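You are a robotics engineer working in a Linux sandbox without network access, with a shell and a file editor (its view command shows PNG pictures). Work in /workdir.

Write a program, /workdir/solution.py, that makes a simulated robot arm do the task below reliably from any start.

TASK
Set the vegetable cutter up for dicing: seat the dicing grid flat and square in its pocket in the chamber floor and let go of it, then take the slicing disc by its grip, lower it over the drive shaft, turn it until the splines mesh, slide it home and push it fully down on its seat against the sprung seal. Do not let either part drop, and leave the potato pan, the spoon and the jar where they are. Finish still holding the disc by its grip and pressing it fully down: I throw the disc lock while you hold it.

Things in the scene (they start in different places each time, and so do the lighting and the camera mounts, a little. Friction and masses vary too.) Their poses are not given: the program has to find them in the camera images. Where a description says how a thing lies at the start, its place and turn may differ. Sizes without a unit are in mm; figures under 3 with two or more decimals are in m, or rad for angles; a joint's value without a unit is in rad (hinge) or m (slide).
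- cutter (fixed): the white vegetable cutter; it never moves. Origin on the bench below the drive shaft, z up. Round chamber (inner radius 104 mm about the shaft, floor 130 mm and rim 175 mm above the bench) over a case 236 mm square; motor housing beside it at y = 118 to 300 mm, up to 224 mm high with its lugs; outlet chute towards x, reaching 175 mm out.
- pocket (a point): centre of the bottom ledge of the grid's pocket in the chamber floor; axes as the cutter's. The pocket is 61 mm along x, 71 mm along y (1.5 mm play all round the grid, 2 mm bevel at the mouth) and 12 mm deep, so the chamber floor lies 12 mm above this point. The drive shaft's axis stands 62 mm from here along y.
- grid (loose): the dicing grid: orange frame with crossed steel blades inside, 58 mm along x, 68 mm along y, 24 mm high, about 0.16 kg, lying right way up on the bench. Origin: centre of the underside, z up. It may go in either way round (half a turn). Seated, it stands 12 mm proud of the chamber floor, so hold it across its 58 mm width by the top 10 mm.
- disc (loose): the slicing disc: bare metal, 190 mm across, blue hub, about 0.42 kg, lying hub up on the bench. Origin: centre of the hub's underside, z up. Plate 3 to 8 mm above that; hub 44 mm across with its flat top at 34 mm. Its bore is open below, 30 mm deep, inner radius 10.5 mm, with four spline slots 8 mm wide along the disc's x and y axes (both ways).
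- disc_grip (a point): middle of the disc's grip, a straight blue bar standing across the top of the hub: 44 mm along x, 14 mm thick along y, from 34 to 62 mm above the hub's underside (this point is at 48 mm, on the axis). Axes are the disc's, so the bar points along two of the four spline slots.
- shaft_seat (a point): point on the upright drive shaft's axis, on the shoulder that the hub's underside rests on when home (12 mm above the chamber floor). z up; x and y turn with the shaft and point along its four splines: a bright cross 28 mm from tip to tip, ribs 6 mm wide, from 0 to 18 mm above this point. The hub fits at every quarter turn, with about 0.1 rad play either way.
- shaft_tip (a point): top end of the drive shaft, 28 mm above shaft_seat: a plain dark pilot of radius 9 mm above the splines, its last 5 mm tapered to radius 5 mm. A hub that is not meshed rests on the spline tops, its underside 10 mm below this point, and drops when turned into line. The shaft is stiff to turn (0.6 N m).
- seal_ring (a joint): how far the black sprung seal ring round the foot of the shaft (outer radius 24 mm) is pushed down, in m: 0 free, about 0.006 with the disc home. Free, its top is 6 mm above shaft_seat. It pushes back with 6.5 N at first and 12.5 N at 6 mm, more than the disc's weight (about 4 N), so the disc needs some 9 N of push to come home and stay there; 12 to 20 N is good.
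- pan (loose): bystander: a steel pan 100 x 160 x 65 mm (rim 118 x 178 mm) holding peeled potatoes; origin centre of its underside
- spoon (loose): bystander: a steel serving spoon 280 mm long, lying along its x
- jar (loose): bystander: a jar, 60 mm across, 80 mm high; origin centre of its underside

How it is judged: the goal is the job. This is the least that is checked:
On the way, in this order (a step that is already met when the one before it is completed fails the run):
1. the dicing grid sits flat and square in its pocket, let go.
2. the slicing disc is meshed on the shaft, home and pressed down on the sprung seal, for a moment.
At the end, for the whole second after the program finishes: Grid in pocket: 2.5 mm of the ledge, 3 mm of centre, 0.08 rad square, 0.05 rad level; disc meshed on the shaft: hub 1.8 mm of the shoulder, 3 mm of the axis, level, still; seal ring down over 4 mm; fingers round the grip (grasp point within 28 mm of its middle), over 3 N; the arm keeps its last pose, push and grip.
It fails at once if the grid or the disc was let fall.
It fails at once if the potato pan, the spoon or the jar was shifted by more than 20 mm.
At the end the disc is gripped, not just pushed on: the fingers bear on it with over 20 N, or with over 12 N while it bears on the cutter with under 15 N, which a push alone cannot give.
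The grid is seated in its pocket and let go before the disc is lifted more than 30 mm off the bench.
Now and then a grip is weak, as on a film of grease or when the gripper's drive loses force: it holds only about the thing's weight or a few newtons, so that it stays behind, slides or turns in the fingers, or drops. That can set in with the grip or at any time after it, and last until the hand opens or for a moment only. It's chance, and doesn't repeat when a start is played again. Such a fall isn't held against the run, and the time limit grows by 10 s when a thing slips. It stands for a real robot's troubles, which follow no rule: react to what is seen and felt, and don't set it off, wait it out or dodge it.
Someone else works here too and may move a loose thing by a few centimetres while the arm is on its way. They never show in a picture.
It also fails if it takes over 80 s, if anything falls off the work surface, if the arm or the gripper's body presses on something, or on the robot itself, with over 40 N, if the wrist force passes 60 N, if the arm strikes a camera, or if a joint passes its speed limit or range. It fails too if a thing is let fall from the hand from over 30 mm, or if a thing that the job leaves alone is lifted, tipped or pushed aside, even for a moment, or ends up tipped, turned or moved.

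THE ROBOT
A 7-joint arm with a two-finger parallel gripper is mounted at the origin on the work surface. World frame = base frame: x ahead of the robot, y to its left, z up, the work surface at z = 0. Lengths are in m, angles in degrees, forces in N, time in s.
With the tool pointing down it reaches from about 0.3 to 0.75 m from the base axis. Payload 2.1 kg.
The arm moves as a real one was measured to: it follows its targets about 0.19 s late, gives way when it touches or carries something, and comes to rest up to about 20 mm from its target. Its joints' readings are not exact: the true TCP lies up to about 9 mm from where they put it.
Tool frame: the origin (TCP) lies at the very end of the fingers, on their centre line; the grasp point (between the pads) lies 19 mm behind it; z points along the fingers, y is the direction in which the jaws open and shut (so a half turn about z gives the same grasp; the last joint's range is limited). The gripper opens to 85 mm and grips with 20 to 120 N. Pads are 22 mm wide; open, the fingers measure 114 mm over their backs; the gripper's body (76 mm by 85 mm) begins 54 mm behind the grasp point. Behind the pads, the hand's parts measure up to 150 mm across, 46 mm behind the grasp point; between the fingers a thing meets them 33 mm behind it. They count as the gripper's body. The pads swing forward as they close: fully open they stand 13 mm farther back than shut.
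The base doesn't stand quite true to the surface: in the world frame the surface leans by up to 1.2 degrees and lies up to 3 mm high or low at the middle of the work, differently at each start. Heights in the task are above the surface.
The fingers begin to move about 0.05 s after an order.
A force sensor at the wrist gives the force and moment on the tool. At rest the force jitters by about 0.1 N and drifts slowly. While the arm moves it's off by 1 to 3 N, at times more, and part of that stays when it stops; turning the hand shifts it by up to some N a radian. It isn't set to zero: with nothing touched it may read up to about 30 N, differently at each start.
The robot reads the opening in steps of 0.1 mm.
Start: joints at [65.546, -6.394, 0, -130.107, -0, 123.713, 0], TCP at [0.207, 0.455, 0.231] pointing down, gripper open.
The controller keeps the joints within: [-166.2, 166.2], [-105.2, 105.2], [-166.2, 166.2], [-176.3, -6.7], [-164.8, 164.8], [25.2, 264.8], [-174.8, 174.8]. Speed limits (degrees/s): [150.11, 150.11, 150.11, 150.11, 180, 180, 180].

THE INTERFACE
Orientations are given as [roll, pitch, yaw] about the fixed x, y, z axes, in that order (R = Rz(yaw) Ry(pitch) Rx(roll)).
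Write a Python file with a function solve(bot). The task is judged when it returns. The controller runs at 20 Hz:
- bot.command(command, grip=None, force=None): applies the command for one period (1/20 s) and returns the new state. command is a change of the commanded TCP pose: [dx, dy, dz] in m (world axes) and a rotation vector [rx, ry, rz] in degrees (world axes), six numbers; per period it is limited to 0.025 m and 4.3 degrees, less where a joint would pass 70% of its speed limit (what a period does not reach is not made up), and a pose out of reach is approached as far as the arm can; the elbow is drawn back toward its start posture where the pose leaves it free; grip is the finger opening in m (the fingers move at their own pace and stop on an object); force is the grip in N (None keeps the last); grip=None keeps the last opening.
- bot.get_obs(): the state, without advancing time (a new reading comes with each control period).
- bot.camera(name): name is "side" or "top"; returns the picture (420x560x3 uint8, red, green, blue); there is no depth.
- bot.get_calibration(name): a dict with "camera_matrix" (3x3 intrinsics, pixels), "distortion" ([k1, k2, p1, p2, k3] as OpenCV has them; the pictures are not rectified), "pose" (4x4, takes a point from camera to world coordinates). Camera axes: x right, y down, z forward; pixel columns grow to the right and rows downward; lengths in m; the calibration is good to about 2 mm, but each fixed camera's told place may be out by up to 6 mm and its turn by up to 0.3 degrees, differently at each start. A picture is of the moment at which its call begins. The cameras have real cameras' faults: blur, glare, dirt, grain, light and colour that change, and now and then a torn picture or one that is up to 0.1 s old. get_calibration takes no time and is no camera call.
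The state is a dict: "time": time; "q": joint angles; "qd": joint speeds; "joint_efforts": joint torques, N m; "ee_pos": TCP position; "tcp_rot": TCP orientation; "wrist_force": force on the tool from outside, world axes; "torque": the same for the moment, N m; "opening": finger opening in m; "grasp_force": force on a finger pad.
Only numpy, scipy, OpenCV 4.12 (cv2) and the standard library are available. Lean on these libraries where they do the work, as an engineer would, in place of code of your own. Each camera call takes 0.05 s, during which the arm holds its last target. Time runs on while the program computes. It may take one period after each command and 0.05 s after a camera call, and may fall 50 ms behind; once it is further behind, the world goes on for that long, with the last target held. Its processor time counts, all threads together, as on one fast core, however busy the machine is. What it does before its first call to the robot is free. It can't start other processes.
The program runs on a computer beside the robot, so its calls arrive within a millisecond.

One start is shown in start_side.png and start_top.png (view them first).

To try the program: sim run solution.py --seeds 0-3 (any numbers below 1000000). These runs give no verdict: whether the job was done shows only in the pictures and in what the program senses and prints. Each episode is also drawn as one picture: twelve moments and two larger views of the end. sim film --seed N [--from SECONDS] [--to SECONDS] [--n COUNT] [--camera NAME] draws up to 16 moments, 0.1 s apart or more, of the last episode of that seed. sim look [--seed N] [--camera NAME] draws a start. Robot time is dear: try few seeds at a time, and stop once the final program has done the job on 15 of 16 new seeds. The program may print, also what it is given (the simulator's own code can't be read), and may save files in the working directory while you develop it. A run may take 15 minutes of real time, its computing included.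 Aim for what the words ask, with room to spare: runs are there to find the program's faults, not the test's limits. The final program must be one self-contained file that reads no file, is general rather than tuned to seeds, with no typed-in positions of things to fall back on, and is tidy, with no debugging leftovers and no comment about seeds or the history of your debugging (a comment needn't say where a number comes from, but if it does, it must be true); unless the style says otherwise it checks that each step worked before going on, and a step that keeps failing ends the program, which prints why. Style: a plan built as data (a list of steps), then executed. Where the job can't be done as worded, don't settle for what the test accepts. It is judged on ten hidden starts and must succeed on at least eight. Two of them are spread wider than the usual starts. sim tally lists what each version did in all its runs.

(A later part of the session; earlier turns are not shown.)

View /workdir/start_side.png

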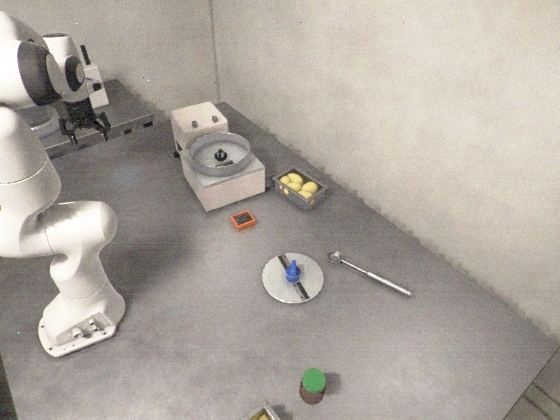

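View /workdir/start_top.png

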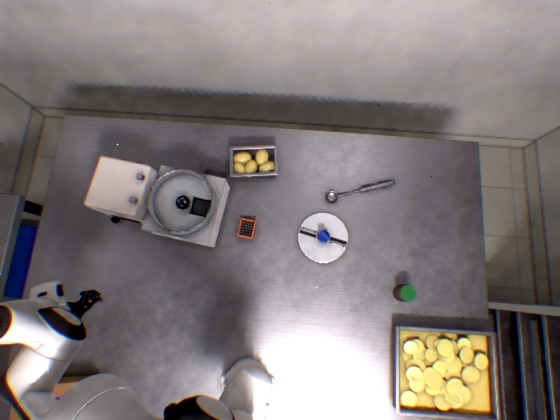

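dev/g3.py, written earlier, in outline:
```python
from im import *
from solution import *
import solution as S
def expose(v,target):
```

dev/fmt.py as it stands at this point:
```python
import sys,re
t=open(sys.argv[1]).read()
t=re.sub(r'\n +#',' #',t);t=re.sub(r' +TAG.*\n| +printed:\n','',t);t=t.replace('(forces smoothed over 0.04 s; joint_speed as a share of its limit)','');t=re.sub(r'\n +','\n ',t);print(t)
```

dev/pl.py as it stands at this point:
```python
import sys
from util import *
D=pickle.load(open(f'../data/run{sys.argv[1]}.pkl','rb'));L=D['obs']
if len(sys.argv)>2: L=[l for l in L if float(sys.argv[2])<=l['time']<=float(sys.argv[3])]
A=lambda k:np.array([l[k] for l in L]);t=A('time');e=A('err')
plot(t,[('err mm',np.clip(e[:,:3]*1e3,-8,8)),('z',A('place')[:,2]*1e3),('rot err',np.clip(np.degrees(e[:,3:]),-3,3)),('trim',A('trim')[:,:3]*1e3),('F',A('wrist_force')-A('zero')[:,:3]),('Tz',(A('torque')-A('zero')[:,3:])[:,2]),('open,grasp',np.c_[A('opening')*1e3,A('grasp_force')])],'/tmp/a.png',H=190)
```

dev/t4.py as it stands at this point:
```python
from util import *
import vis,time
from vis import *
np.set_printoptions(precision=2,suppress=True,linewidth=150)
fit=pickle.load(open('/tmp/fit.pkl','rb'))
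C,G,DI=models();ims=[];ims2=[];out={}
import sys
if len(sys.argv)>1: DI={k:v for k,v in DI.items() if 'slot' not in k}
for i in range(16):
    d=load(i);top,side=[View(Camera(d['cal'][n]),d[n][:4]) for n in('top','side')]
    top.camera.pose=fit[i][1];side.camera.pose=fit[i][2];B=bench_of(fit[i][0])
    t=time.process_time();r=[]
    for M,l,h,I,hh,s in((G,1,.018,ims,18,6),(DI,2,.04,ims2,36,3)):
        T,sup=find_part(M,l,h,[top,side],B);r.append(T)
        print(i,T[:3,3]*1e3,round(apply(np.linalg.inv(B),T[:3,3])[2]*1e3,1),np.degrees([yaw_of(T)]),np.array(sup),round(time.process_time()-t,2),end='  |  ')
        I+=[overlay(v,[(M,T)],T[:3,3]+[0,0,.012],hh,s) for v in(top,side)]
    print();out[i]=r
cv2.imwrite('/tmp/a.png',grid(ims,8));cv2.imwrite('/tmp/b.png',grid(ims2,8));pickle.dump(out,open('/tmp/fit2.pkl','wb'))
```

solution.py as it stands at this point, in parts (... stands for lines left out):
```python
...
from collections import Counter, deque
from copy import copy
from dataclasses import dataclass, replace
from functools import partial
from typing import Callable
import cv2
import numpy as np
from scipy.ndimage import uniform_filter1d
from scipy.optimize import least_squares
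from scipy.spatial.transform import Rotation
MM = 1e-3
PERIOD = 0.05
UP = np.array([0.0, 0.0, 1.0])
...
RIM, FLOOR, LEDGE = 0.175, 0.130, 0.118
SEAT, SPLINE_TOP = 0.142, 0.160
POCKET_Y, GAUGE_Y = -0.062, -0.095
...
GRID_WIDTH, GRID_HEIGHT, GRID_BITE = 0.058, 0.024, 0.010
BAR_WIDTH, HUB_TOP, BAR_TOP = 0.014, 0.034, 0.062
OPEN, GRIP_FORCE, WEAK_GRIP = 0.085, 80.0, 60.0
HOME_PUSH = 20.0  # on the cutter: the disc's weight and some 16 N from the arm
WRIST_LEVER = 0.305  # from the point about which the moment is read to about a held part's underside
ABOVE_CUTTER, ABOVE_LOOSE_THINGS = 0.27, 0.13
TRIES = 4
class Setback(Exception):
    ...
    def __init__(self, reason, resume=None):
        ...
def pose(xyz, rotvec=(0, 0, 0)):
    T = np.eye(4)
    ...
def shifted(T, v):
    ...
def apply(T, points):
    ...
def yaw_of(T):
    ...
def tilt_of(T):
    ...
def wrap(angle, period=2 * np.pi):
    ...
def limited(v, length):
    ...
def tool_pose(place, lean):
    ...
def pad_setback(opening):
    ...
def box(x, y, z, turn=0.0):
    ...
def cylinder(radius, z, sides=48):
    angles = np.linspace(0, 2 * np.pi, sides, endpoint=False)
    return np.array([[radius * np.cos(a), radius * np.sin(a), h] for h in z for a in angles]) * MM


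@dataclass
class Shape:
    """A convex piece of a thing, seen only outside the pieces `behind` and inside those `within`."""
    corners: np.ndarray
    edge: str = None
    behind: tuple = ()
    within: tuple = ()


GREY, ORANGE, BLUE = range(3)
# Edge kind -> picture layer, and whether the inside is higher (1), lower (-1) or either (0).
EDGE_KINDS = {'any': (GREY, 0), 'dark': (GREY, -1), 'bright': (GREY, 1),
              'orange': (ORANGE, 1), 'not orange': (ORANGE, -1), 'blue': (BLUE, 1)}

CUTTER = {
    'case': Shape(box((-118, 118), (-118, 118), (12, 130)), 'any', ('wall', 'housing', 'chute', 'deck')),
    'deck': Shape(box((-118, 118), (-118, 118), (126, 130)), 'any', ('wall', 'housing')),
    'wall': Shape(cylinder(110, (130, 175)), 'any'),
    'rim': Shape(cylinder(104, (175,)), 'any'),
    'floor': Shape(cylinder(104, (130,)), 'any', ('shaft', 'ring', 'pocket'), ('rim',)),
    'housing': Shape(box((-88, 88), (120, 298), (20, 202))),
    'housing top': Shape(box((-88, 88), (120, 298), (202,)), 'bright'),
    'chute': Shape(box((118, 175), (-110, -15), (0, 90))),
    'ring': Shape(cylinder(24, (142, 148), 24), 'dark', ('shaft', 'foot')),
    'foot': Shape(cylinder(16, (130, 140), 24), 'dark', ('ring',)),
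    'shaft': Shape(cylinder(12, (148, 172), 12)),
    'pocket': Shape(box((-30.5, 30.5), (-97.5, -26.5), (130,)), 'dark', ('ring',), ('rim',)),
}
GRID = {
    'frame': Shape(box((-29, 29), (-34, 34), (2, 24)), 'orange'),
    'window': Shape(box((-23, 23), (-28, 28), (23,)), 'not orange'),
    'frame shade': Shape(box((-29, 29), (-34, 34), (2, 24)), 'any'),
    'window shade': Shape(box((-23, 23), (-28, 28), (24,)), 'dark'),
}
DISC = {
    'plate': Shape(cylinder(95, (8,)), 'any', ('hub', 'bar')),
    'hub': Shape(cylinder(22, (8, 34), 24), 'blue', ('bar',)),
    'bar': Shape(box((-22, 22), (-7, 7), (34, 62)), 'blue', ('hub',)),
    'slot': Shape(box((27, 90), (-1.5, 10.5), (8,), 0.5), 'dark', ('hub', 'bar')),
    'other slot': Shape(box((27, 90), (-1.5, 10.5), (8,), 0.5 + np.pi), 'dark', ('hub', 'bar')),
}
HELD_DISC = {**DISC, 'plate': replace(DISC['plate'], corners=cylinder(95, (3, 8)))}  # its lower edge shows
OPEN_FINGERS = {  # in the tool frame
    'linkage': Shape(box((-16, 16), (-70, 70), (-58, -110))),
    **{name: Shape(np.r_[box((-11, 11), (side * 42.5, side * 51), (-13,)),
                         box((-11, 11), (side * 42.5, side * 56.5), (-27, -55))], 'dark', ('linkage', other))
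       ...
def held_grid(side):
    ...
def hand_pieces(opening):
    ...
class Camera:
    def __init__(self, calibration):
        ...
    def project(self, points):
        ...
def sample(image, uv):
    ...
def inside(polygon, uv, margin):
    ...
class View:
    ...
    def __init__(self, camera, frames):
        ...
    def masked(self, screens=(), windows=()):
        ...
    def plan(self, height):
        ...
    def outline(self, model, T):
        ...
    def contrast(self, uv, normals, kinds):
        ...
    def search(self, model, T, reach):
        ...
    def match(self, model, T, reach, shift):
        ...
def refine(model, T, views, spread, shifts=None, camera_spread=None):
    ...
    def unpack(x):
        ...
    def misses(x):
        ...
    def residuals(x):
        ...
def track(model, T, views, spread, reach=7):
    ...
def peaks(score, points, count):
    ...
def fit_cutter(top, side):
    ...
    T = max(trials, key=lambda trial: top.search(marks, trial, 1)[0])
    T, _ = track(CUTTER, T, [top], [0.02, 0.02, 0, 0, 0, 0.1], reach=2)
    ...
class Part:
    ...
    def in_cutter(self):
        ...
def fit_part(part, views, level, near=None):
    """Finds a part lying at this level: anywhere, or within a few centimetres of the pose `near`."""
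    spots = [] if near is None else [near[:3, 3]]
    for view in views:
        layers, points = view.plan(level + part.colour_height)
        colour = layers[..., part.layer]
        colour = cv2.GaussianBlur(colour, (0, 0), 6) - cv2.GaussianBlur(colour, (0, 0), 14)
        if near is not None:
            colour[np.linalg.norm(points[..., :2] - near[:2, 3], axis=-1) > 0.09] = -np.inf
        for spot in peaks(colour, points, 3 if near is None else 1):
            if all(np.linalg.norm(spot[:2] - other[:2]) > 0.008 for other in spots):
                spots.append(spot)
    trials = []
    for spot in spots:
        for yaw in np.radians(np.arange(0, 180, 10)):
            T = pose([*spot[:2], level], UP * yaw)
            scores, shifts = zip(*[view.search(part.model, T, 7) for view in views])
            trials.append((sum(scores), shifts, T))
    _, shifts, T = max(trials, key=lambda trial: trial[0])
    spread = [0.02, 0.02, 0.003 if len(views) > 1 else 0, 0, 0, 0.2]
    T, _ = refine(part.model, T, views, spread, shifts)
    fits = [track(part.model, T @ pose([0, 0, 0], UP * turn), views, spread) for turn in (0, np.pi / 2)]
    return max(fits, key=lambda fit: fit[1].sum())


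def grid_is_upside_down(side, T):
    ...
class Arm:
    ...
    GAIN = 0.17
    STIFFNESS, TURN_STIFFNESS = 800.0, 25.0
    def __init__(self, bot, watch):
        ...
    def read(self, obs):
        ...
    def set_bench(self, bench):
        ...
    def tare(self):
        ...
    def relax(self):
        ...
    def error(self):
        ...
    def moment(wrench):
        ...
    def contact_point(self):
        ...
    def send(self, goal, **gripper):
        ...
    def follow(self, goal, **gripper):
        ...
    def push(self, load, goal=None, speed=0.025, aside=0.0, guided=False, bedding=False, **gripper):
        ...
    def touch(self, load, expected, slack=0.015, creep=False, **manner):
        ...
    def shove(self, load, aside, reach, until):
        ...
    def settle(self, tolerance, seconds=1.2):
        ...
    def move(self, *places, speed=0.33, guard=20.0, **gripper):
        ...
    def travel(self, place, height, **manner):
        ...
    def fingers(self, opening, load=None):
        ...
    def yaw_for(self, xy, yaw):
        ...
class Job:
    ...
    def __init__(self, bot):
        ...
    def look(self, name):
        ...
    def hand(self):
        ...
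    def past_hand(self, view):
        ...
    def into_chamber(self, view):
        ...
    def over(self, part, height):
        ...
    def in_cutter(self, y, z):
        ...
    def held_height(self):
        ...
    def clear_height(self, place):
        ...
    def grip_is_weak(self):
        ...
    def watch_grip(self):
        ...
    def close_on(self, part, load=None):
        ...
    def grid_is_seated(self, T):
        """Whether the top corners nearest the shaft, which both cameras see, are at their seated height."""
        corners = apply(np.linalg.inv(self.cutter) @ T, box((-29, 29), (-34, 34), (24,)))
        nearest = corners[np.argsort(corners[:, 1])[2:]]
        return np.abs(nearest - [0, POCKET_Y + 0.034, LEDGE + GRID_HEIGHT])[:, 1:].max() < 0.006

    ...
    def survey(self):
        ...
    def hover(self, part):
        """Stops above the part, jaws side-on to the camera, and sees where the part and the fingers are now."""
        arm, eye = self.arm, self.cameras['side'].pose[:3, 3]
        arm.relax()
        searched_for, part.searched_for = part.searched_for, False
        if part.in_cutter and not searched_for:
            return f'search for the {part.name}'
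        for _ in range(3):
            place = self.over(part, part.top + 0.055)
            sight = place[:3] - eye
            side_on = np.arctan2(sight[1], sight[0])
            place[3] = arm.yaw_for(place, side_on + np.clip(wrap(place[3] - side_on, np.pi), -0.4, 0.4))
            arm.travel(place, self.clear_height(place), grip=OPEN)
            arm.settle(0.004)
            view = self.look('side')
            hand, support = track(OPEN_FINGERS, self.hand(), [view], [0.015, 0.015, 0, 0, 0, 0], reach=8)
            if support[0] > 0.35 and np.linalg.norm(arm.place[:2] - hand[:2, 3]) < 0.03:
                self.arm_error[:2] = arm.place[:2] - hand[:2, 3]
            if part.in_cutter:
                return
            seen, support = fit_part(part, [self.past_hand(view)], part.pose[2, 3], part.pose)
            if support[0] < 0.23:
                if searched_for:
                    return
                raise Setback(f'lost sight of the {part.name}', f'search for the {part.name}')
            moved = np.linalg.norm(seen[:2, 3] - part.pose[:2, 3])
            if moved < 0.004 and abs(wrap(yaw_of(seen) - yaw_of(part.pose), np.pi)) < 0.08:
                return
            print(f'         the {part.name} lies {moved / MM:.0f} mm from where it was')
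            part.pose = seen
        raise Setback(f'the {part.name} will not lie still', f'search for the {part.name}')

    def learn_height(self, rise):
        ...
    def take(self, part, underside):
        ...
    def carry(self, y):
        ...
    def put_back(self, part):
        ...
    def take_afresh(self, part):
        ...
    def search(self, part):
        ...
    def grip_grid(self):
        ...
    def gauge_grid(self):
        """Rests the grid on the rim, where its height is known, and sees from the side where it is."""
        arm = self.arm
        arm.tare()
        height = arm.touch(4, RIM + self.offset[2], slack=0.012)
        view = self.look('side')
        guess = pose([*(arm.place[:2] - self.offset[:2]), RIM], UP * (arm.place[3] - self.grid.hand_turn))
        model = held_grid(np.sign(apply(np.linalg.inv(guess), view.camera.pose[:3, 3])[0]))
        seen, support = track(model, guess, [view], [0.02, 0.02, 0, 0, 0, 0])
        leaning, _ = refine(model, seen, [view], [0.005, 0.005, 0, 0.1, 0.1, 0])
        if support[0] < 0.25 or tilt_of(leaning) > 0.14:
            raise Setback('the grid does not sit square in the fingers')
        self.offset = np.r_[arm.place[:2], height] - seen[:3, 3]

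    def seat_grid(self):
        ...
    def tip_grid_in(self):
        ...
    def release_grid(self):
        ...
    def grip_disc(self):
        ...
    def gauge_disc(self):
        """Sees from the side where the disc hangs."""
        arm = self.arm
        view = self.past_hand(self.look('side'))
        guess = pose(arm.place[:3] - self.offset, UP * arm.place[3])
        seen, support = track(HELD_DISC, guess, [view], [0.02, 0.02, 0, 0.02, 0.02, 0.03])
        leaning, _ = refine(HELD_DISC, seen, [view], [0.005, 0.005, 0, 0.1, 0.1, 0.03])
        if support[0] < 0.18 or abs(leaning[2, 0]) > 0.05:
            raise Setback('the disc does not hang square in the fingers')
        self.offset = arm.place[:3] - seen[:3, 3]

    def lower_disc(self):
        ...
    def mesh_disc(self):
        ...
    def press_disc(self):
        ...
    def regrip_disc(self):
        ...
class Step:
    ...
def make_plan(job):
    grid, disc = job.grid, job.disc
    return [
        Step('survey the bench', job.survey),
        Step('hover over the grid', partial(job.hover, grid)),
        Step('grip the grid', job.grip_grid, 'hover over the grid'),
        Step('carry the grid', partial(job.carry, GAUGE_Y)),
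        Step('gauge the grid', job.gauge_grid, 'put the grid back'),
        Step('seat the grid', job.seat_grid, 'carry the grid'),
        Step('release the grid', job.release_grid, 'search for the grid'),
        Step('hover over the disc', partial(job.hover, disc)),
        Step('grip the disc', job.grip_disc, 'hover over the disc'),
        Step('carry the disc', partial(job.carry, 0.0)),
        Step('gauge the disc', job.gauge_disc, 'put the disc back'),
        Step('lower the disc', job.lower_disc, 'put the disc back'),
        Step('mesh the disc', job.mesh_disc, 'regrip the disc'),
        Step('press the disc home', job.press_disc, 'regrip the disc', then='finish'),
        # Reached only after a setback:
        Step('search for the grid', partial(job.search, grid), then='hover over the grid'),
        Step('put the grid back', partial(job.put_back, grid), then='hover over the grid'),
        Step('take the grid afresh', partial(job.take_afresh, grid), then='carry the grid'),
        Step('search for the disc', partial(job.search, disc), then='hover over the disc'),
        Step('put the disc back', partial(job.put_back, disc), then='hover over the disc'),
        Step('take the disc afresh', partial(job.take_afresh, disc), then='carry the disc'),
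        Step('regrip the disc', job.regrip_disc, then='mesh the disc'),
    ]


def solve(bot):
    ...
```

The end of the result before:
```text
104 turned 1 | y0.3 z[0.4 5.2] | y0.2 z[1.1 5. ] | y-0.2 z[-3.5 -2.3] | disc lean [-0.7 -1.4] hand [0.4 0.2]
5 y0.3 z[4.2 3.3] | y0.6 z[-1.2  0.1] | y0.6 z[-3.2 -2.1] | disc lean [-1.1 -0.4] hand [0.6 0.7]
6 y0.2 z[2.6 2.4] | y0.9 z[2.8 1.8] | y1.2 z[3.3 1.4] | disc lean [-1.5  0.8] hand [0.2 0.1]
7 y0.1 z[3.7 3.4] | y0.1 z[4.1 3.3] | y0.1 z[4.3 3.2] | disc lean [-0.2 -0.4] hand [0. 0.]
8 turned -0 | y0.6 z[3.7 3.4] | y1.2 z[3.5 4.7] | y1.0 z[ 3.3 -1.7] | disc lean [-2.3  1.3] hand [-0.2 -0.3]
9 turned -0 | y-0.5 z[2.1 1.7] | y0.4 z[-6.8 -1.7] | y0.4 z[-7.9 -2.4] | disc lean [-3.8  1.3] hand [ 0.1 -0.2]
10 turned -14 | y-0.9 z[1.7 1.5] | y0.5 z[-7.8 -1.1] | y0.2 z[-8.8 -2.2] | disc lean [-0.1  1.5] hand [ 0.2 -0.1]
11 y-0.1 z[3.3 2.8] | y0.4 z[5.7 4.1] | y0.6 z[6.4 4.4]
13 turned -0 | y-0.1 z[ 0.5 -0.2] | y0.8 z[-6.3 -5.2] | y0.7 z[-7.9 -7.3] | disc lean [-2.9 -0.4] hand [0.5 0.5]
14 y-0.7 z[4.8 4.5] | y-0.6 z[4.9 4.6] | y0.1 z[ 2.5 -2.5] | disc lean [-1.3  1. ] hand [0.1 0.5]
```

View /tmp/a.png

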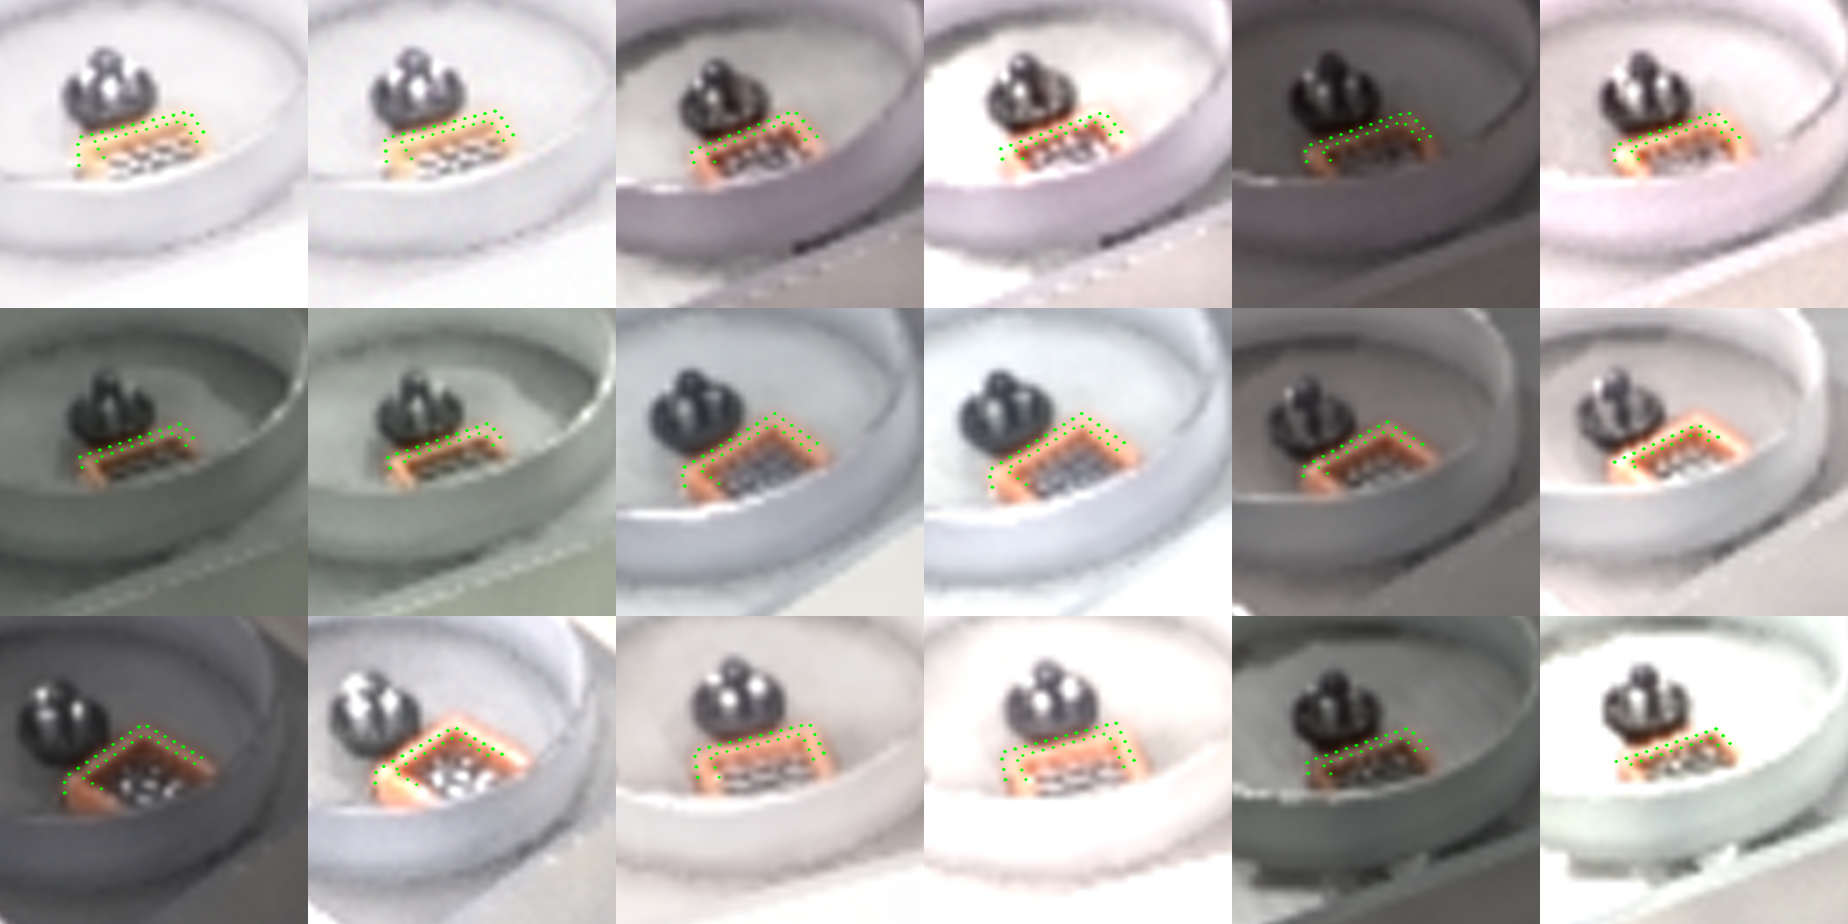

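```bash
cd /workdir && cp solution.py dev/v12.py && python3 - <<'E'
s=open('solution.py').read()
def rep(a,b):
    global s
    assert s.count(a)==1,a
    s=s.replace(a,b)
rep("""# Edge kind -> picture layer, and whether the inside is higher (1), lower (-1) or either (0).
""","""# Edge kind -> picture layer, and whether the inside is higher (1), lower (-1) or either (0).
# Overexposed orange turns yellow, but it stays warm.
""")
rep("'orange': (ORANGE, 1), 'not orange'","'warm': (BLUE, -1), 'not orange'")
rep("""(2, 24)), 'orange'),
    'window': Shape(box((-23, 23), (-28, 28), (23,)), 'not orange'),
""","""(2, 24)), 'warm'),
""")
rep("'window shade': Shape","'window': Shape")
rep("""    return max(fits, key=lambda fit: fit[1].sum())
""","""
    def merit(fit):  # a quarter turn from `near` needs clear evidence
        turned = near is not None and abs(wrap(yaw_of(fit[0]) - yaw_of(near), np.pi)) > np.pi / 4
        return fit[1].sum() * (0.8 if turned else 1.0)

    return max(fits, key=merit)
""")
rep('''        """Whether the top corners nearest the shaft, which both cameras see, are at their seated height."""''',
    '''        """Whether the top corners nearest the shaft, which both cameras see, are down at their seated height."""''')
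rep("""        nearest = corners[np.argsort(corners[:, 1])[2:]]
        return np.abs(nearest - [0, POCKET_Y + 0.034, LEDGE + GRID_HEIGHT])[:, 1:].max() < 0.006
""","""        _, y, z = corners[np.argsort(corners[:, 1])[2:]].T
        return np.abs(y - (POCKET_Y + 0.034)).max() < 0.006 and z.max() < LEDGE + GRID_HEIGHT + 0.008
""")
rep("if support[0] < 0.25 or tilt_of(leaning) > 0.14:","if support[0] < 0.22 or tilt_of(leaning) > 0.14:")
rep("abs(leaning[2, 0]) > 0.05","abs(leaning[2, 0]) > 0.07")
open('solution.py','w').write(s)
E
cd dev && cat > g6.py <<'E'
from g3 import *
cv2.setNumThreads(1)
for i in range(16):
    d=load(i);V=[View(Camera(d['cal'][n]),d[n][:3]) for n in('top','side')]
    C,s=fit_cutter(*V);normal=C[:3,2];bench=pose(UP*(normal@C[:3,3])/normal[2],np.cross(UP,normal))
    for w in V: w.camera.pose=np.linalg.inv(bench)@w.camera.pose
    P=Part('grid',GRID,ORANGE,.018,0,0,0);T,s=fit_part(P,V,0.)
    _,s2=track(GRID,T@pose([0,0,0],UP*np.pi/2),V,[.02,.02,.003,0,0,.2])
    import v12;T0,_=fit_part(replace(P,model=v12.GRID),V,0.) if S.EDGE_KINDS.update({'orange':(ORANGE,1)}) is None else 0
    print(i,s*100,'quarter turn',s2*100,'vs old',(T-T0)[:3,3]*1e3,'%.1f'%np.degrees(wrap(yaw_of(T)-yaw_of(T0),np.pi)),'flipped',grid_is_upside_down(V[1],T))
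for seed in(9,10,11):
    V=views(seed)
    for a,b in zip(V,V[1:]):
        if a.g.get('step')=='search for the grid' and a.g['n']=='top':
            T,s=fit_part(P,[a,b],0.);print('run',seed,T[:3,3]*1e3,s*100,grid_is_upside_down(b,T))
E
OMP_NUM_THREADS=1 python3 g6.py
```

```text
0 [50.3 46.2] quarter turn [27.2 20.9] vs old [0.2 0.2 0.1] -0.0 flipped False
1 [51.8 51.2] quarter turn [33.  29.6] vs old [ 0.1 -0.  -0.5] 0.1 flipped False
2 [64.2 56.2] quarter turn [45.9 33.5] vs old [ 0.  -0.   0.1] -0.3 flipped False
3 [44.2 53.5] quarter turn [29.  35.1] vs old [-0.9 -0.7  1.7] -0.3 flipped False
4 [52.2 60.3] quarter turn [35.7 32.3] vs old [-0.1 -0.2  0.2] 0.3 flipped False
5 [52.  47.9] quarter turn [31.8 30. ] vs old [ 0.3  0.  -0.3] -0.5 flipped False
6 [43.9 49.9] quarter turn [32.2 21.5] vs old [ 0.5  0.2 -0.6] -1.0 flipped False
7 [53.8 39.6] quarter turn [31.3 27.2] vs old [-0.2 -0.2  0.6] 0.3 flipped False
8 [62.4 44.2] quarter turn [36.1 30.3] vs old [ 0.3  0.  -0.7] 0.0 flipped False
9 [48.4 52.8] quarter turn [26.8 28.1] vs old [ 0.2 -0.4  0.1] 0.2 flipped False
10 [55.9 41.6] quarter turn [38.2 24.9] vs old [ 0.2 -0.1 -0.1] 0.3 flipped False
11 [43.9 60.7] quarter turn [34.1 32. ] vs old [0.1 0.1 0. ] 0.1 flipped False
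12 [56.1 50. ] quarter turn [38.3 26.1] vs old [-0.   0.1 -0.3] -0.0 flipped False
13 [45.2 50.2] quarter turn [32.8 27.3] vs old [-0.1 -0.1  0.1] -0.1 flipped False
14 [54.1 50.2] quarter turn [26.2 28.3] vs old [ 0.1 -0.2 -0. ] -0.0 flipped False
15 [52.7 49.9] quarter turn [28.6 32.4] vs old [ 0.5  0.4 -0.8] -0.1 flipped False
run 9 [666.3 130.3  -0.3] [43.7 47.3] True
run 10 [ 693.7 -158.7   -0.8] [58.3 47.5] True
```

```bash
cd /workdir && sed -i 's/if moved < 0.004 and abs(wrap(yaw_of(seen) - yaw_of(part.pose), np.pi)) < 0.08:/if moved < 0.007 and abs(wrap(yaw_of(seen) - yaw_of(part.pose), np.pi)) < 0.12:/' solution.py && grep -n "moved < " solution.py && cat > dev/short.sh <<'E'
#!/bin/bash
cd /workdir; sim run solution.py --seeds $1 > /tmp/f_$1.txt 2>&1
python3 - <<P
import re
t=open('/tmp/f_$1.txt').read().replace('(forces smoothed over 0.04 s; joint_speed as a share of its limit)','').replace('  printed:\n','')
t=re.sub(r'\n +(\d+\.\d) s  ',r' | \1 ',t).replace(' the ',' ');print(t)
P
E
chmod +x dev/short.sh; dev/short.sh 104; dev/short.sh 108-111
```

```text
724:            if moved < 0.007 and abs(wrap(yaw_of(seen) - yaw_of(part.pose), np.pi)) < 0.12:
seed 104: ran (54.89 s, 1.04 s of it while program computed)
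  peaks : {'wrist_N': 17.05, 'joint_speed': 0.33} | 0.0 survey bench | 1.1 hover over grid | 7.1 grip grid | 13.3 carry grid | 17.7 gauge grid | 19.9 seat grid | 25.7 release grid | 29.2 hover over disc | 31.6 grip disc | 36.8 carry disc | 40.5 gauge disc | 40.6 lower disc | 42.8 mesh disc | 46.7 press disc home
    The grid is seated and disc is held home: throw lock.
seed 104 drawn, picture: /workdir/pics/film_54_104.png
1 run

seed 108: ran (56.99 s, 1.14 s of it while program computed)
  peaks : {'wrist_N': 16.44, 'joint_speed': 0.42}; upsets: ['grid was moved 27 mm at 5.1 s'] | 0.0 survey bench | 1.2 hover over grid
             grid lies 27 mm from where it was | 8.5 grip grid | 15.8 carry grid | 20.3 gauge grid | 22.4 seat grid | 28.0 release grid | 31.1 hover over disc | 33.7 grip disc | 38.6 carry disc | 42.7 gauge disc | 42.9 lower disc | 45.1 mesh disc | 48.5 press disc home
    The grid is seated and disc is held home: throw lock.
seed 109: ran (56.1 s, 2.55 s of it while program computed)
  peaks : {'wrist_N': 16.83, 'joint_speed': 0.4} | 0.0 survey bench | 2.7 hover over grid | 6.8 grip grid | 13.3 carry grid | 16.5 gauge grid | 18.8 seat grid | 26.7 release grid | 30.0 hover over disc | 34.0 grip disc | 40.8 carry disc | 45.4 gauge disc | 45.5 lower disc | 48.0 mesh disc | 48.8 press disc home
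    The grid is seated and disc is held home: throw lock.
seed 110: ran (64.89 s, 2.39 s of it while program computed)
  peaks : {'wrist_N': 16.09, 'joint_speed': 0.38} | 0.0 survey bench | 2.4 hover over grid | 8.4 grip grid | 14.9 carry grid
             setback: grip on grid has gone weak | 15.1 take grid afresh | 17.9 carry grid | 22.4 gauge grid | 25.0 seat grid | 34.1 release grid | 37.3 hover over disc | 40.0 grip disc | 45.1 carry disc | 49.3 gauge disc | 49.4 lower disc | 51.8 mesh disc | 55.1 press disc home
    The grid is seated and disc is held home: throw lock.
seed 111: ran (56.74 s, 1.19 s of it while program computed)
  peaks : {'wrist_N': 16.1, 'joint_speed': 0.31} | 0.0 survey bench | 1.2 hover over grid | 5.7 grip grid | 12.4 carry grid | 15.8 gauge grid | 17.9 seat grid | 26.6 release grid | 30.0 hover over disc | 34.0 grip disc | 39.0 carry disc | 43.7 gauge disc | 43.9 lower disc | 46.1 mesh disc | 47.5 press disc home
    The grid is seated and disc is held home: throw lock.
seed 108 drawn, picture: /workdir/pics/film_58_108.png
seed 109 drawn, picture: /workdir/pics/film_58_109.png
seed 110 drawn, picture: /workdir/pics/film_58_110.png
seed 111 drawn, picture: /workdir/pics/film_58_111.png
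4 run
```

```bash
cd /workdir && dev/short.sh 112-115
```

```text
seed 112: ran (56.21 s, 1.01 s of it while program computed)
  peaks : {'wrist_N': 15.79, 'joint_speed': 0.35} | 0.0 survey bench | 1.2 hover over grid | 7.6 grip grid | 14.7 carry grid | 19.1 gauge grid | 21.3 seat grid | 28.9 release grid | 31.9 hover over disc | 34.6 grip disc | 38.8 carry disc | 42.5 gauge disc | 42.6 lower disc | 45.0 mesh disc | 47.6 press disc home
    The grid is seated and disc is held home: throw lock.
seed 113: ran (48.15 s, 1.6 s of it while program computed)
  peaks : {'wrist_N': 15.91, 'joint_speed': 0.33} | 0.0 survey bench | 1.7 hover over grid | 6.3 grip grid | 12.7 carry grid | 16.3 gauge grid | 18.2 seat grid | 23.6 release grid | 26.9 hover over disc | 29.9 grip disc | 34.2 carry disc | 38.5 gauge disc | 38.6 lower disc | 41.5 mesh disc | 41.5 press disc home
    The grid is seated and disc is held home: throw lock.
seed 114: ran (59.47 s, 1.17 s of it while program computed)
  peaks : {'wrist_N': 15.65, 'joint_speed': 0.44} | 0.0 survey bench | 1.2 hover over grid | 5.3 grip grid | 12.0 carry grid | 16.2 gauge grid | 18.4 seat grid | 27.5 release grid | 30.5 hover over disc | 34.6 grip disc | 39.3 carry disc
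             setback: grip on disc has gone weak | 39.5 take disc afresh | 42.0 carry disc | 46.9 gauge disc | 47.0 lower disc | 49.3 mesh disc | 53.0 press disc home
    The grid is seated and disc is held home: throw lock.
seed 115: ran (55.82 s, 2.07 s of it while program computed)
  peaks : {'wrist_N': 17.24, 'joint_speed': 0.42} | 0.0 survey bench | 2.1 hover over grid | 8.4 grip grid | 15.1 carry grid | 19.7 gauge grid | 21.7 seat grid | 27.3 release grid | 30.5 hover over disc | 33.4 grip disc | 39.9 carry disc | 44.2 gauge disc | 44.4 lower disc | 46.5 mesh disc | 48.7 press disc home
    The grid is seated and disc is held home: throw lock.
seed 112 drawn, picture: /workdir/pics/film_62_112.png
seed 113 drawn, picture: /workdir/pics/film_62_113.png
seed 114 drawn, picture: /workdir/pics/film_62_114.png
seed 115 drawn, picture: /workdir/pics/film_62_115.png
4 run
```

```bash
cd /workdir && dev/short.sh 116-119
```

```text
seed 116: ran (53.65 s, 1.35 s of it while program computed)
  peaks : {'wrist_N': 16.27, 'joint_speed': 0.41} | 0.0 survey bench | 1.4 hover over grid | 6.7 grip grid | 13.2 carry grid | 17.8 gauge grid | 20.1 seat grid | 26.1 release grid | 29.7 hover over disc | 32.6 grip disc | 38.9 carry disc | 43.2 gauge disc | 43.4 lower disc | 46.1 mesh disc | 46.1 press disc home
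    The grid is seated and disc is held home: throw lock.
seed 117: ran (55.35 s, 1.05 s of it while program computed)
  peaks : {'wrist_N': 16.84, 'joint_speed': 0.42}; upsets: ['grid was moved 29 mm at 3.6 s'] | 0.0 survey bench | 1.1 hover over grid
             grid lies 30 mm from where it was | 7.1 grip grid | 14.4 carry grid | 17.4 gauge grid | 19.7 seat grid | 24.4 release grid | 27.5 hover over disc | 31.1 grip disc | 38.1 carry disc | 42.9 gauge disc | 43.0 lower disc | 45.4 mesh disc | 47.8 press disc home
    The grid is seated and disc is held home: throw lock.
seed 118: ran (57.64 s, 1.14 s of it while program computed)
  peaks : {'wrist_N': 15.93, 'joint_speed': 0.42}; upsets: ['grid was moved 15 mm at 5.0 s'] | 0.0 survey bench | 1.3 hover over grid
             grid lies 16 mm from where it was | 8.3 grip grid | 16.3 carry grid | 21.1 gauge grid | 23.1 seat grid | 32.1 release grid | 35.1 hover over disc | 37.9 grip disc | 43.3 carry disc | 47.6 gauge disc | 47.8 lower disc | 50.6 mesh disc | 50.6 press disc home
    The grid is seated and disc is held home: throw lock.
seed 119: ran (55.11 s, 1.36 s of it while program computed)
  peaks : {'wrist_N': 16.08, 'joint_speed': 0.32}; upsets: ['grid was moved 27 mm at 4.0 s'] | 0.0 survey bench | 1.4 hover over grid
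             grid lies 28 mm from where it was | 7.2 grip grid | 14.5 carry grid | 18.4 gauge grid | 20.8 seat grid | 26.5 release grid | 29.5 hover over disc | 33.4 grip disc | 37.8 carry disc | 42.7 gauge disc | 42.8 lower disc | 45.0 mesh disc | 46.3 press disc home
    The grid is seated and disc is held home: throw lock.
seed 116 drawn, picture: /workdir/pics/film_66_116.png
seed 117 drawn, picture: /workdir/pics/film_66_117.png
seed 118 drawn, picture: /workdir/pics/film_66_118.png
seed 119 drawn, picture: /workdir/pics/film_66_119.png
4 run
```

```bash
cd /workdir && dev/short.sh 120-123
```

```text
seed 120: ran (51.14 s, 0.94 s of it while program computed)
  peaks : {'wrist_N': 15.69, 'joint_speed': 0.41} | 0.0 survey bench | 1.0 hover over grid | 5.1 grip grid | 11.7 carry grid | 15.7 gauge grid | 18.3 seat grid | 23.7 release grid | 27.0 hover over disc | 31.0 grip disc | 37.2 carry disc | 42.0 gauge disc | 42.1 lower disc | 44.4 mesh disc | 44.9 press disc home
    The grid is seated and disc is held home: throw lock.
seed 121: ran (52.95 s, 1.05 s of it while program computed)
  peaks : {'wrist_N': 15.05, 'joint_speed': 0.4}; upsets: ['grid was moved 15 mm at 4.9 s'] | 0.0 survey bench | 1.1 hover over grid
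             grid lies 15 mm from where it was | 8.0 grip grid | 15.2 carry grid | 19.3 gauge grid | 21.4 seat grid | 27.0 release grid | 30.3 hover over disc | 33.0 grip disc | 37.5 carry disc | 42.1 gauge disc | 42.3 lower disc | 45.2 mesh disc | 45.8 press disc home
    The grid is seated and disc is held home: throw lock.
seed 122: ran (66.69 s, 1.19 s of it while program computed)
  peaks : {'wrist_N': 17.41, 'joint_speed': 0.41}; upsets: ['grid was moved 25 mm at 5.4 s'] | 0.0 survey bench | 1.2 hover over grid
             grid lies 25 mm from where it was | 8.7 grip grid | 16.1 carry grid | 20.8 gauge grid | 23.0 seat grid | 32.0 release grid | 35.5 hover over disc | 38.4 grip disc | 43.7 carry disc | 47.9 gauge disc | 48.0 lower disc | 50.3 mesh disc
             setback: splines did not mesh | 57.2 regrip disc | 58.1 mesh disc | 59.9 press disc home
    The grid is seated and disc is held home: throw lock.
seed 123: ran (58.38 s, 2.08 s of it while program computed)
  peaks : {'wrist_N': 15.64, 'joint_speed': 0.39}; upsets: ['grid was moved 18 mm at 4.5 s'] | 0.0 survey bench | 2.1 hover over grid
             grid lies 18 mm from where it was | 8.2 grip grid | 15.2 carry grid | 19.1 gauge grid | 21.1 seat grid | 30.2 release grid | 33.2 hover over disc | 37.5 grip disc | 42.0 carry disc | 47.2 gauge disc | 47.3 lower disc | 49.7 mesh disc | 51.6 press disc home
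    The grid is seated and disc is held home: throw lock.
seed 120 drawn, picture: /workdir/pics/film_70_120.png
seed 121 drawn, picture: /workdir/pics/film_70_121.png
seed 122 drawn, picture: /workdir/pics/film_70_122.png
seed 123 drawn, picture: /workdir/pics/film_70_123.png
4 run
```

```bash
cd /workdir && python3 - <<'E'
import cv2,glob,numpy as np
ims=[]
for s in range(108,124):
    f=sorted(glob.glob(f'pics/film_*_{s}.png'))[-1];im=cv2.imread(f)[675:,600:]
    b=im.astype(int);m=((b[...,0]-b[...,2])>35).astype(np.float32);m[:,:110]=0;m[260:]=0
    y,x=np.unravel_index(cv2.GaussianBlur(m,(0,0),5).argmax(),m.shape)
    c=cv2.resize(im[y-45:y+45,x-55:x+55],None,fx=3.6,fy=3.6,interpolation=cv2.INTER_CUBIC);cv2.putText(c,str(s),(5,20),0,.7,(0,255,255),2);ims.append(c)
cv2.imwrite('/tmp/a.png',np.vstack([np.hstack(ims[i:i+4]) for i in range(0,16,4)]))
E
sim film --seed 122 --from 49 --to 66.6 --n 12 --camera side; sim tally | tail -5; python3 -m pyflakes solution.py 2>&1 | head; awk 'length>120' solution.py; grep -n -i "seed\|debug\|open(" solution.py
```

View /tmp/a.png

```text
picture: /workdir/pics/part_0_122.png
version 10, dev/logged.py: 4 runs, on seeds 12-15; peak wrist force 16 N, highest fall 0 mm, largest shift of a thing to be left alone 0 mm
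version 11, dev/logged.py: 2 runs, on seeds 12,15; peak wrist force 13 N, highest fall 0 mm, largest shift of a thing to be left alone 0 mm
version 12, solution.py: 8 runs, on seeds 100-107; peak wrist force 17 N, highest fall 0 mm, largest shift of a thing to be left alone 0 mm
version 13, dev/logged.py: 1 runs, on seeds 104; peak wrist force 17 N, highest fall 0 mm, largest shift of a thing to be left alone 0 mm
version 14, solution.py as it stands: 17 runs, on seeds 104,108-123; peak wrist force 17 N, highest fall 0 mm, largest shift of a thing to be left alone 0 mm
Traceback (most recent call last):
  File "<stdin>", line 7, in <module>
cv2.error: OpenCV(4.12.0) /io/opencv/modules/imgproc/src/resize.cpp:4208: error: (-215:Assertion failed) !ssize.empty() in function 'resize'
```

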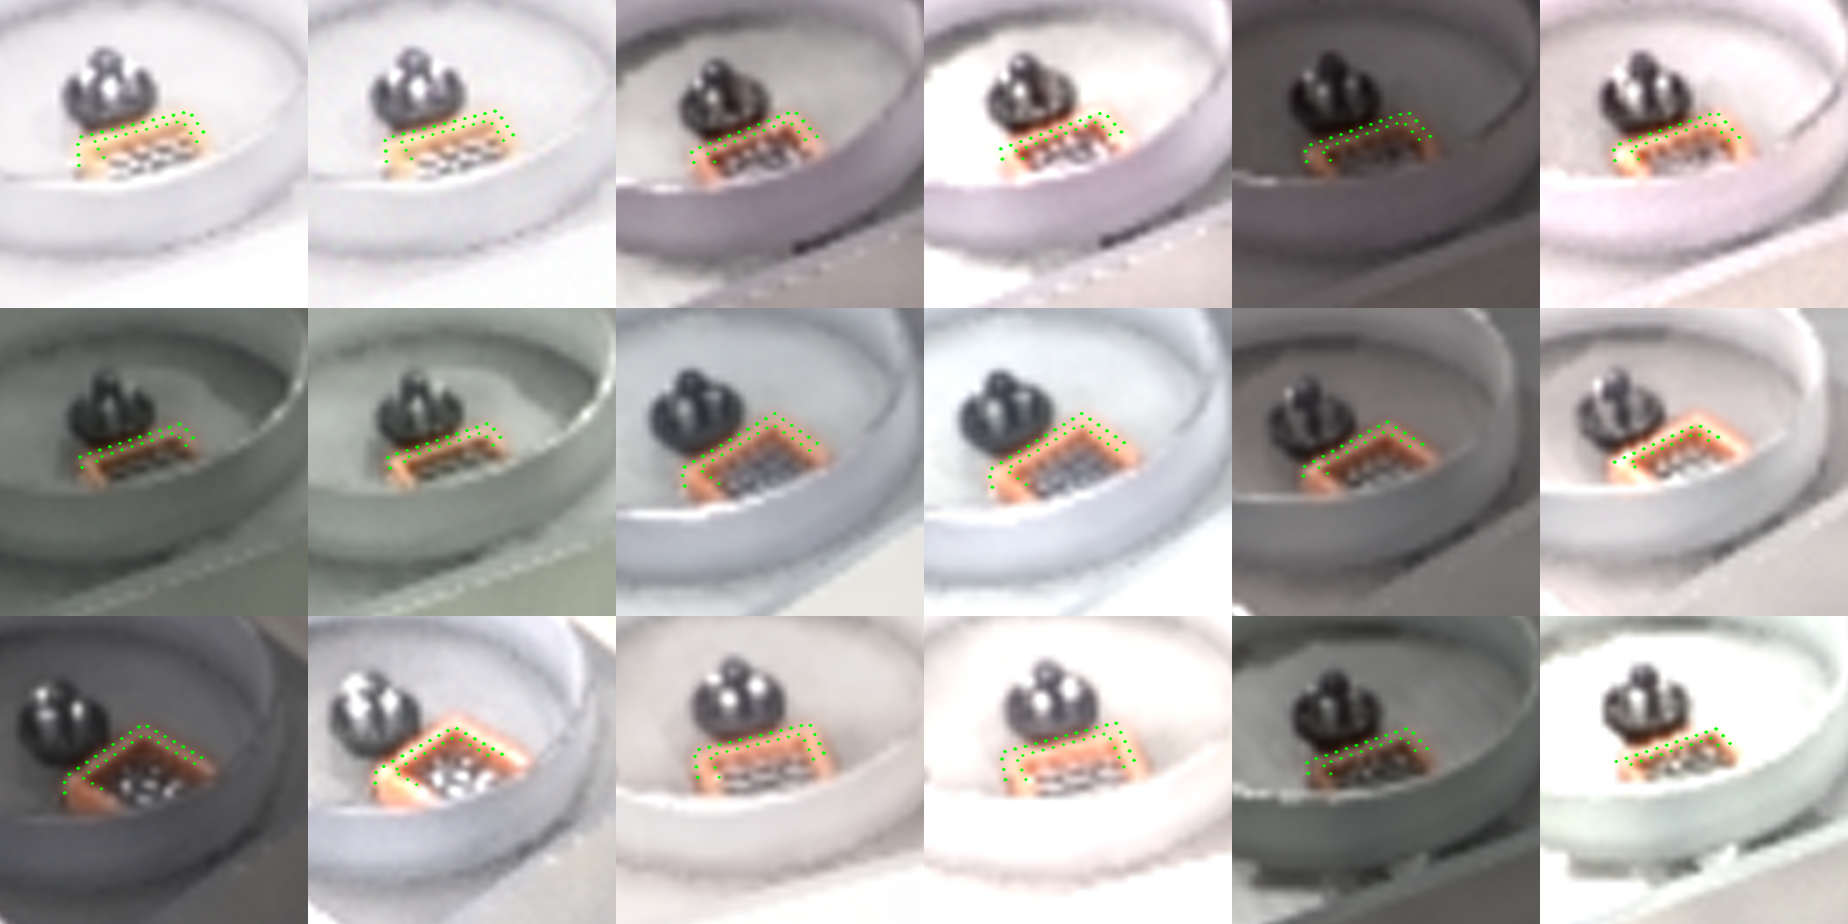

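```bash
cd /workdir && python3 - <<'E'
import cv2,glob,numpy as np
ims=[]
for s in range(108,124):
    f=sorted(glob.glob(f'pics/film_*_{s}.png'))[-1];im=cv2.imread(f)[675:,600:]
    b=im.astype(int);m=((b[...,0]-b[...,2])>25).astype(np.float32);m[:,:120]=0;m[240:]=0;m[:110]=0;m[:,330:]=0
    y,x=np.unravel_index(cv2.GaussianBlur(m,(0,0),5).argmax(),m.shape)
    if m.max()==0: y,x=170,215
    c=cv2.resize(im[y-45:y+45,x-55:x+55],None,fx=3.6,fy=3.6,interpolation=cv2.INTER_CUBIC);cv2.putText(c,str(s),(5,20),0,.7,(0,255,255),2);ims.append(c)
cv2.imwrite('/tmp/b.png',np.vstack([np.hstack(ims[i:i+4]) for i in range(0,16,4)]))
E
python3 - <<'E'
import ast,re
s=open('/workdir/solution.py').read();t=ast.parse(s)
names=set()
for n in ast.walk(t):
    if isinstance(n,(ast.FunctionDef,ast.ClassDef)): names.add(n.name)
    if isinstance(n,ast.Name) and isinstance(n.ctx,ast.Store) and n.id.isupper(): names.add(n.id)
    if isinstance(n,ast.alias): names.add((n.asname or n.name))
print('used once:',[n for n in names if len(re.findall(r'\b'+n+r'\b',s))<2])
E
```

View /tmp/b.png

View /workdir/pics/part_0_122.png

```text
used once: ['solve']
```

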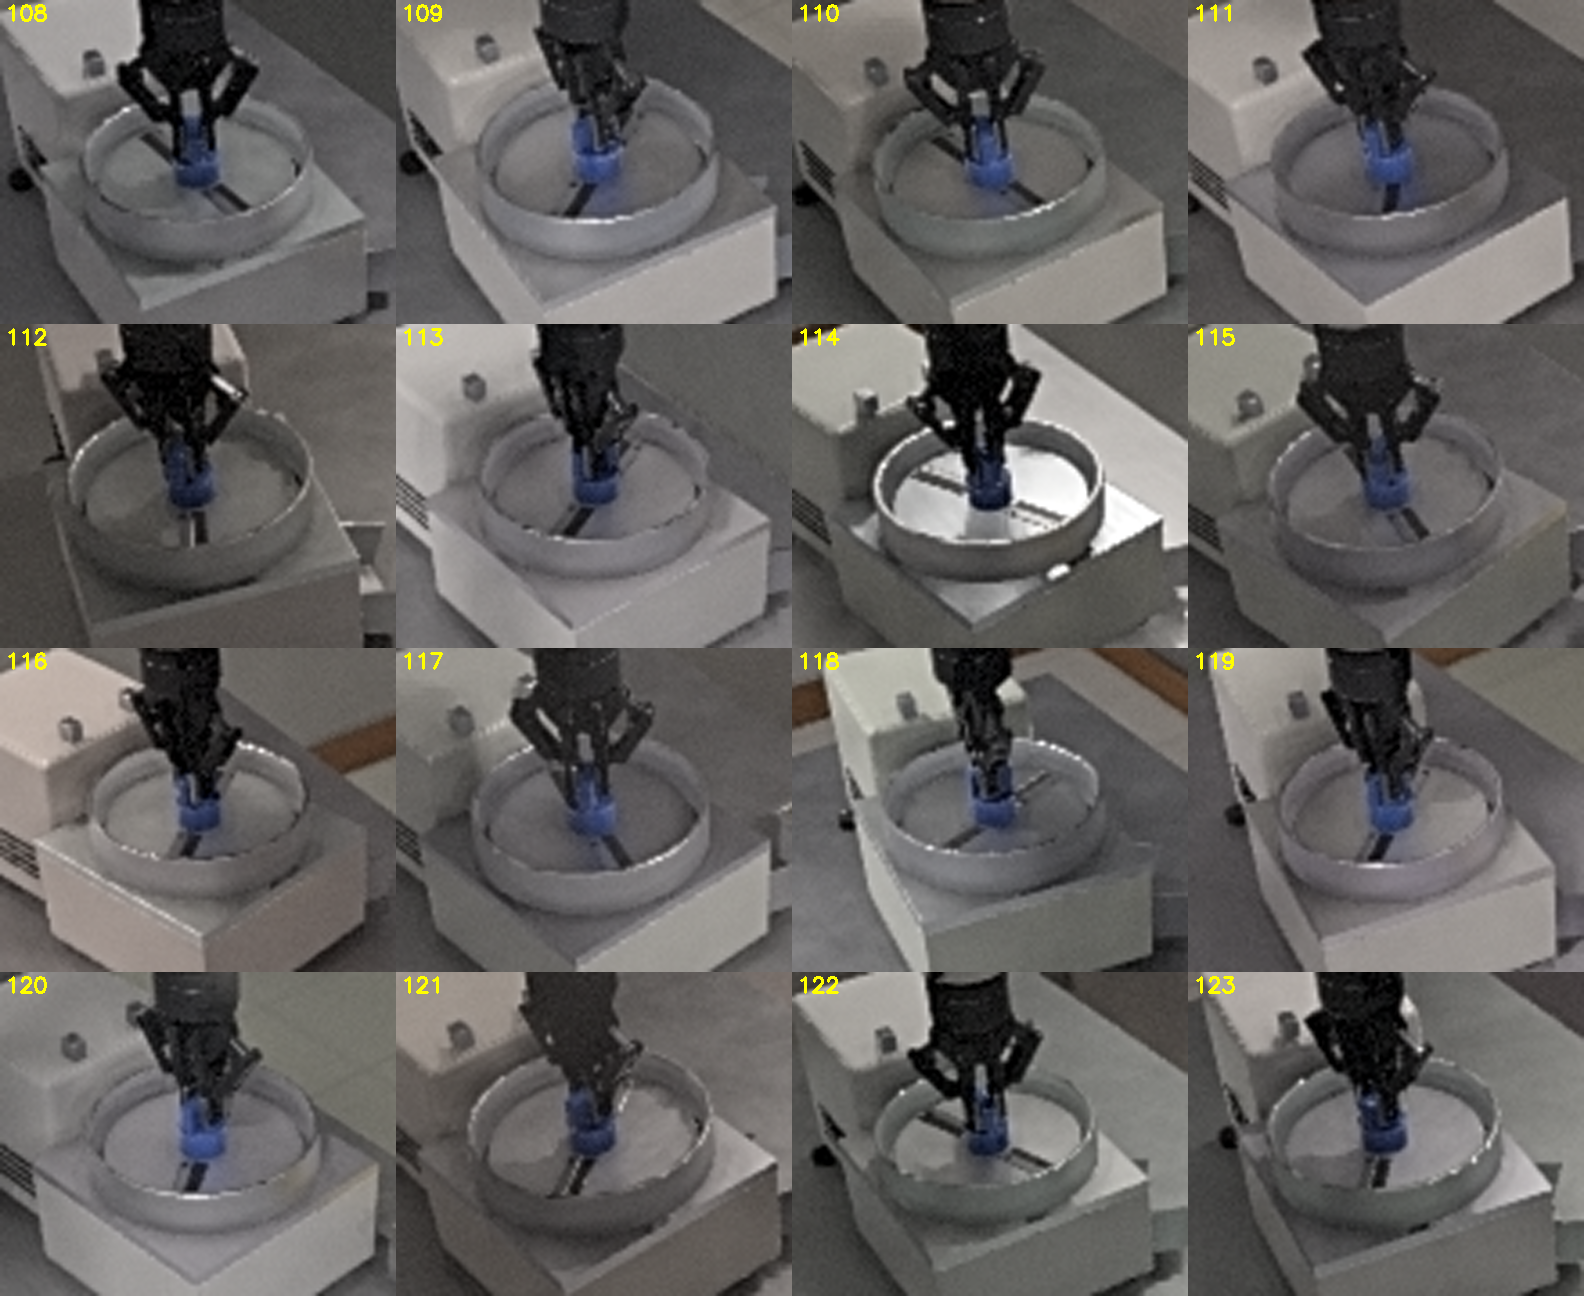

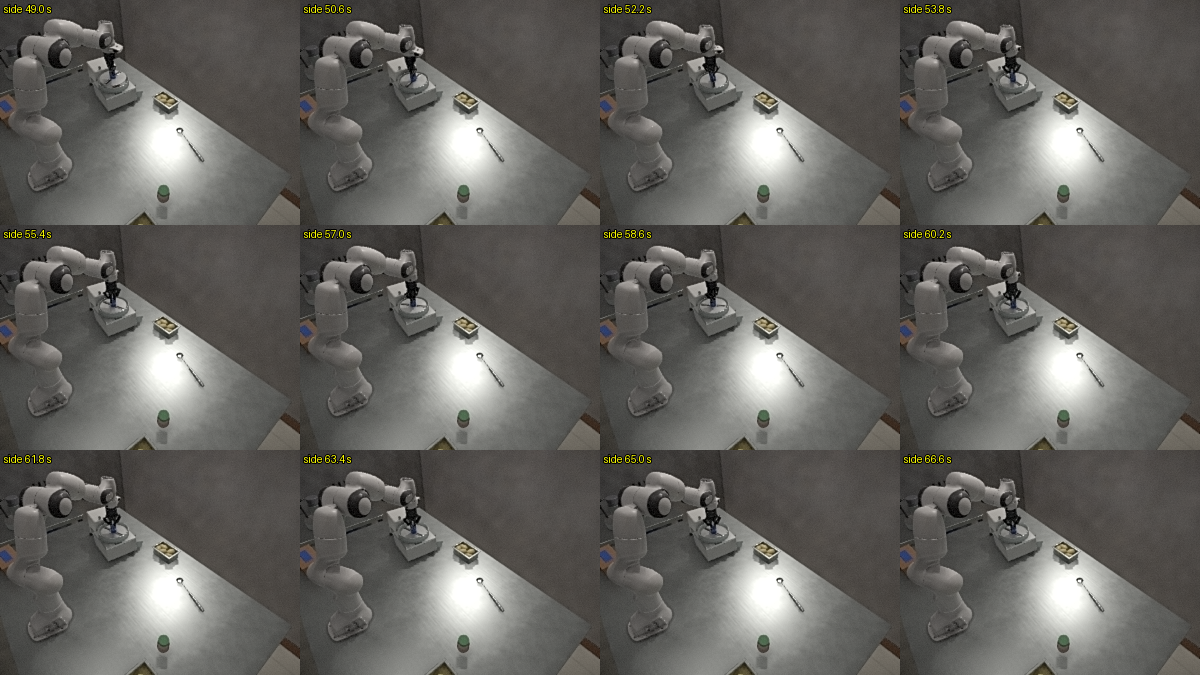

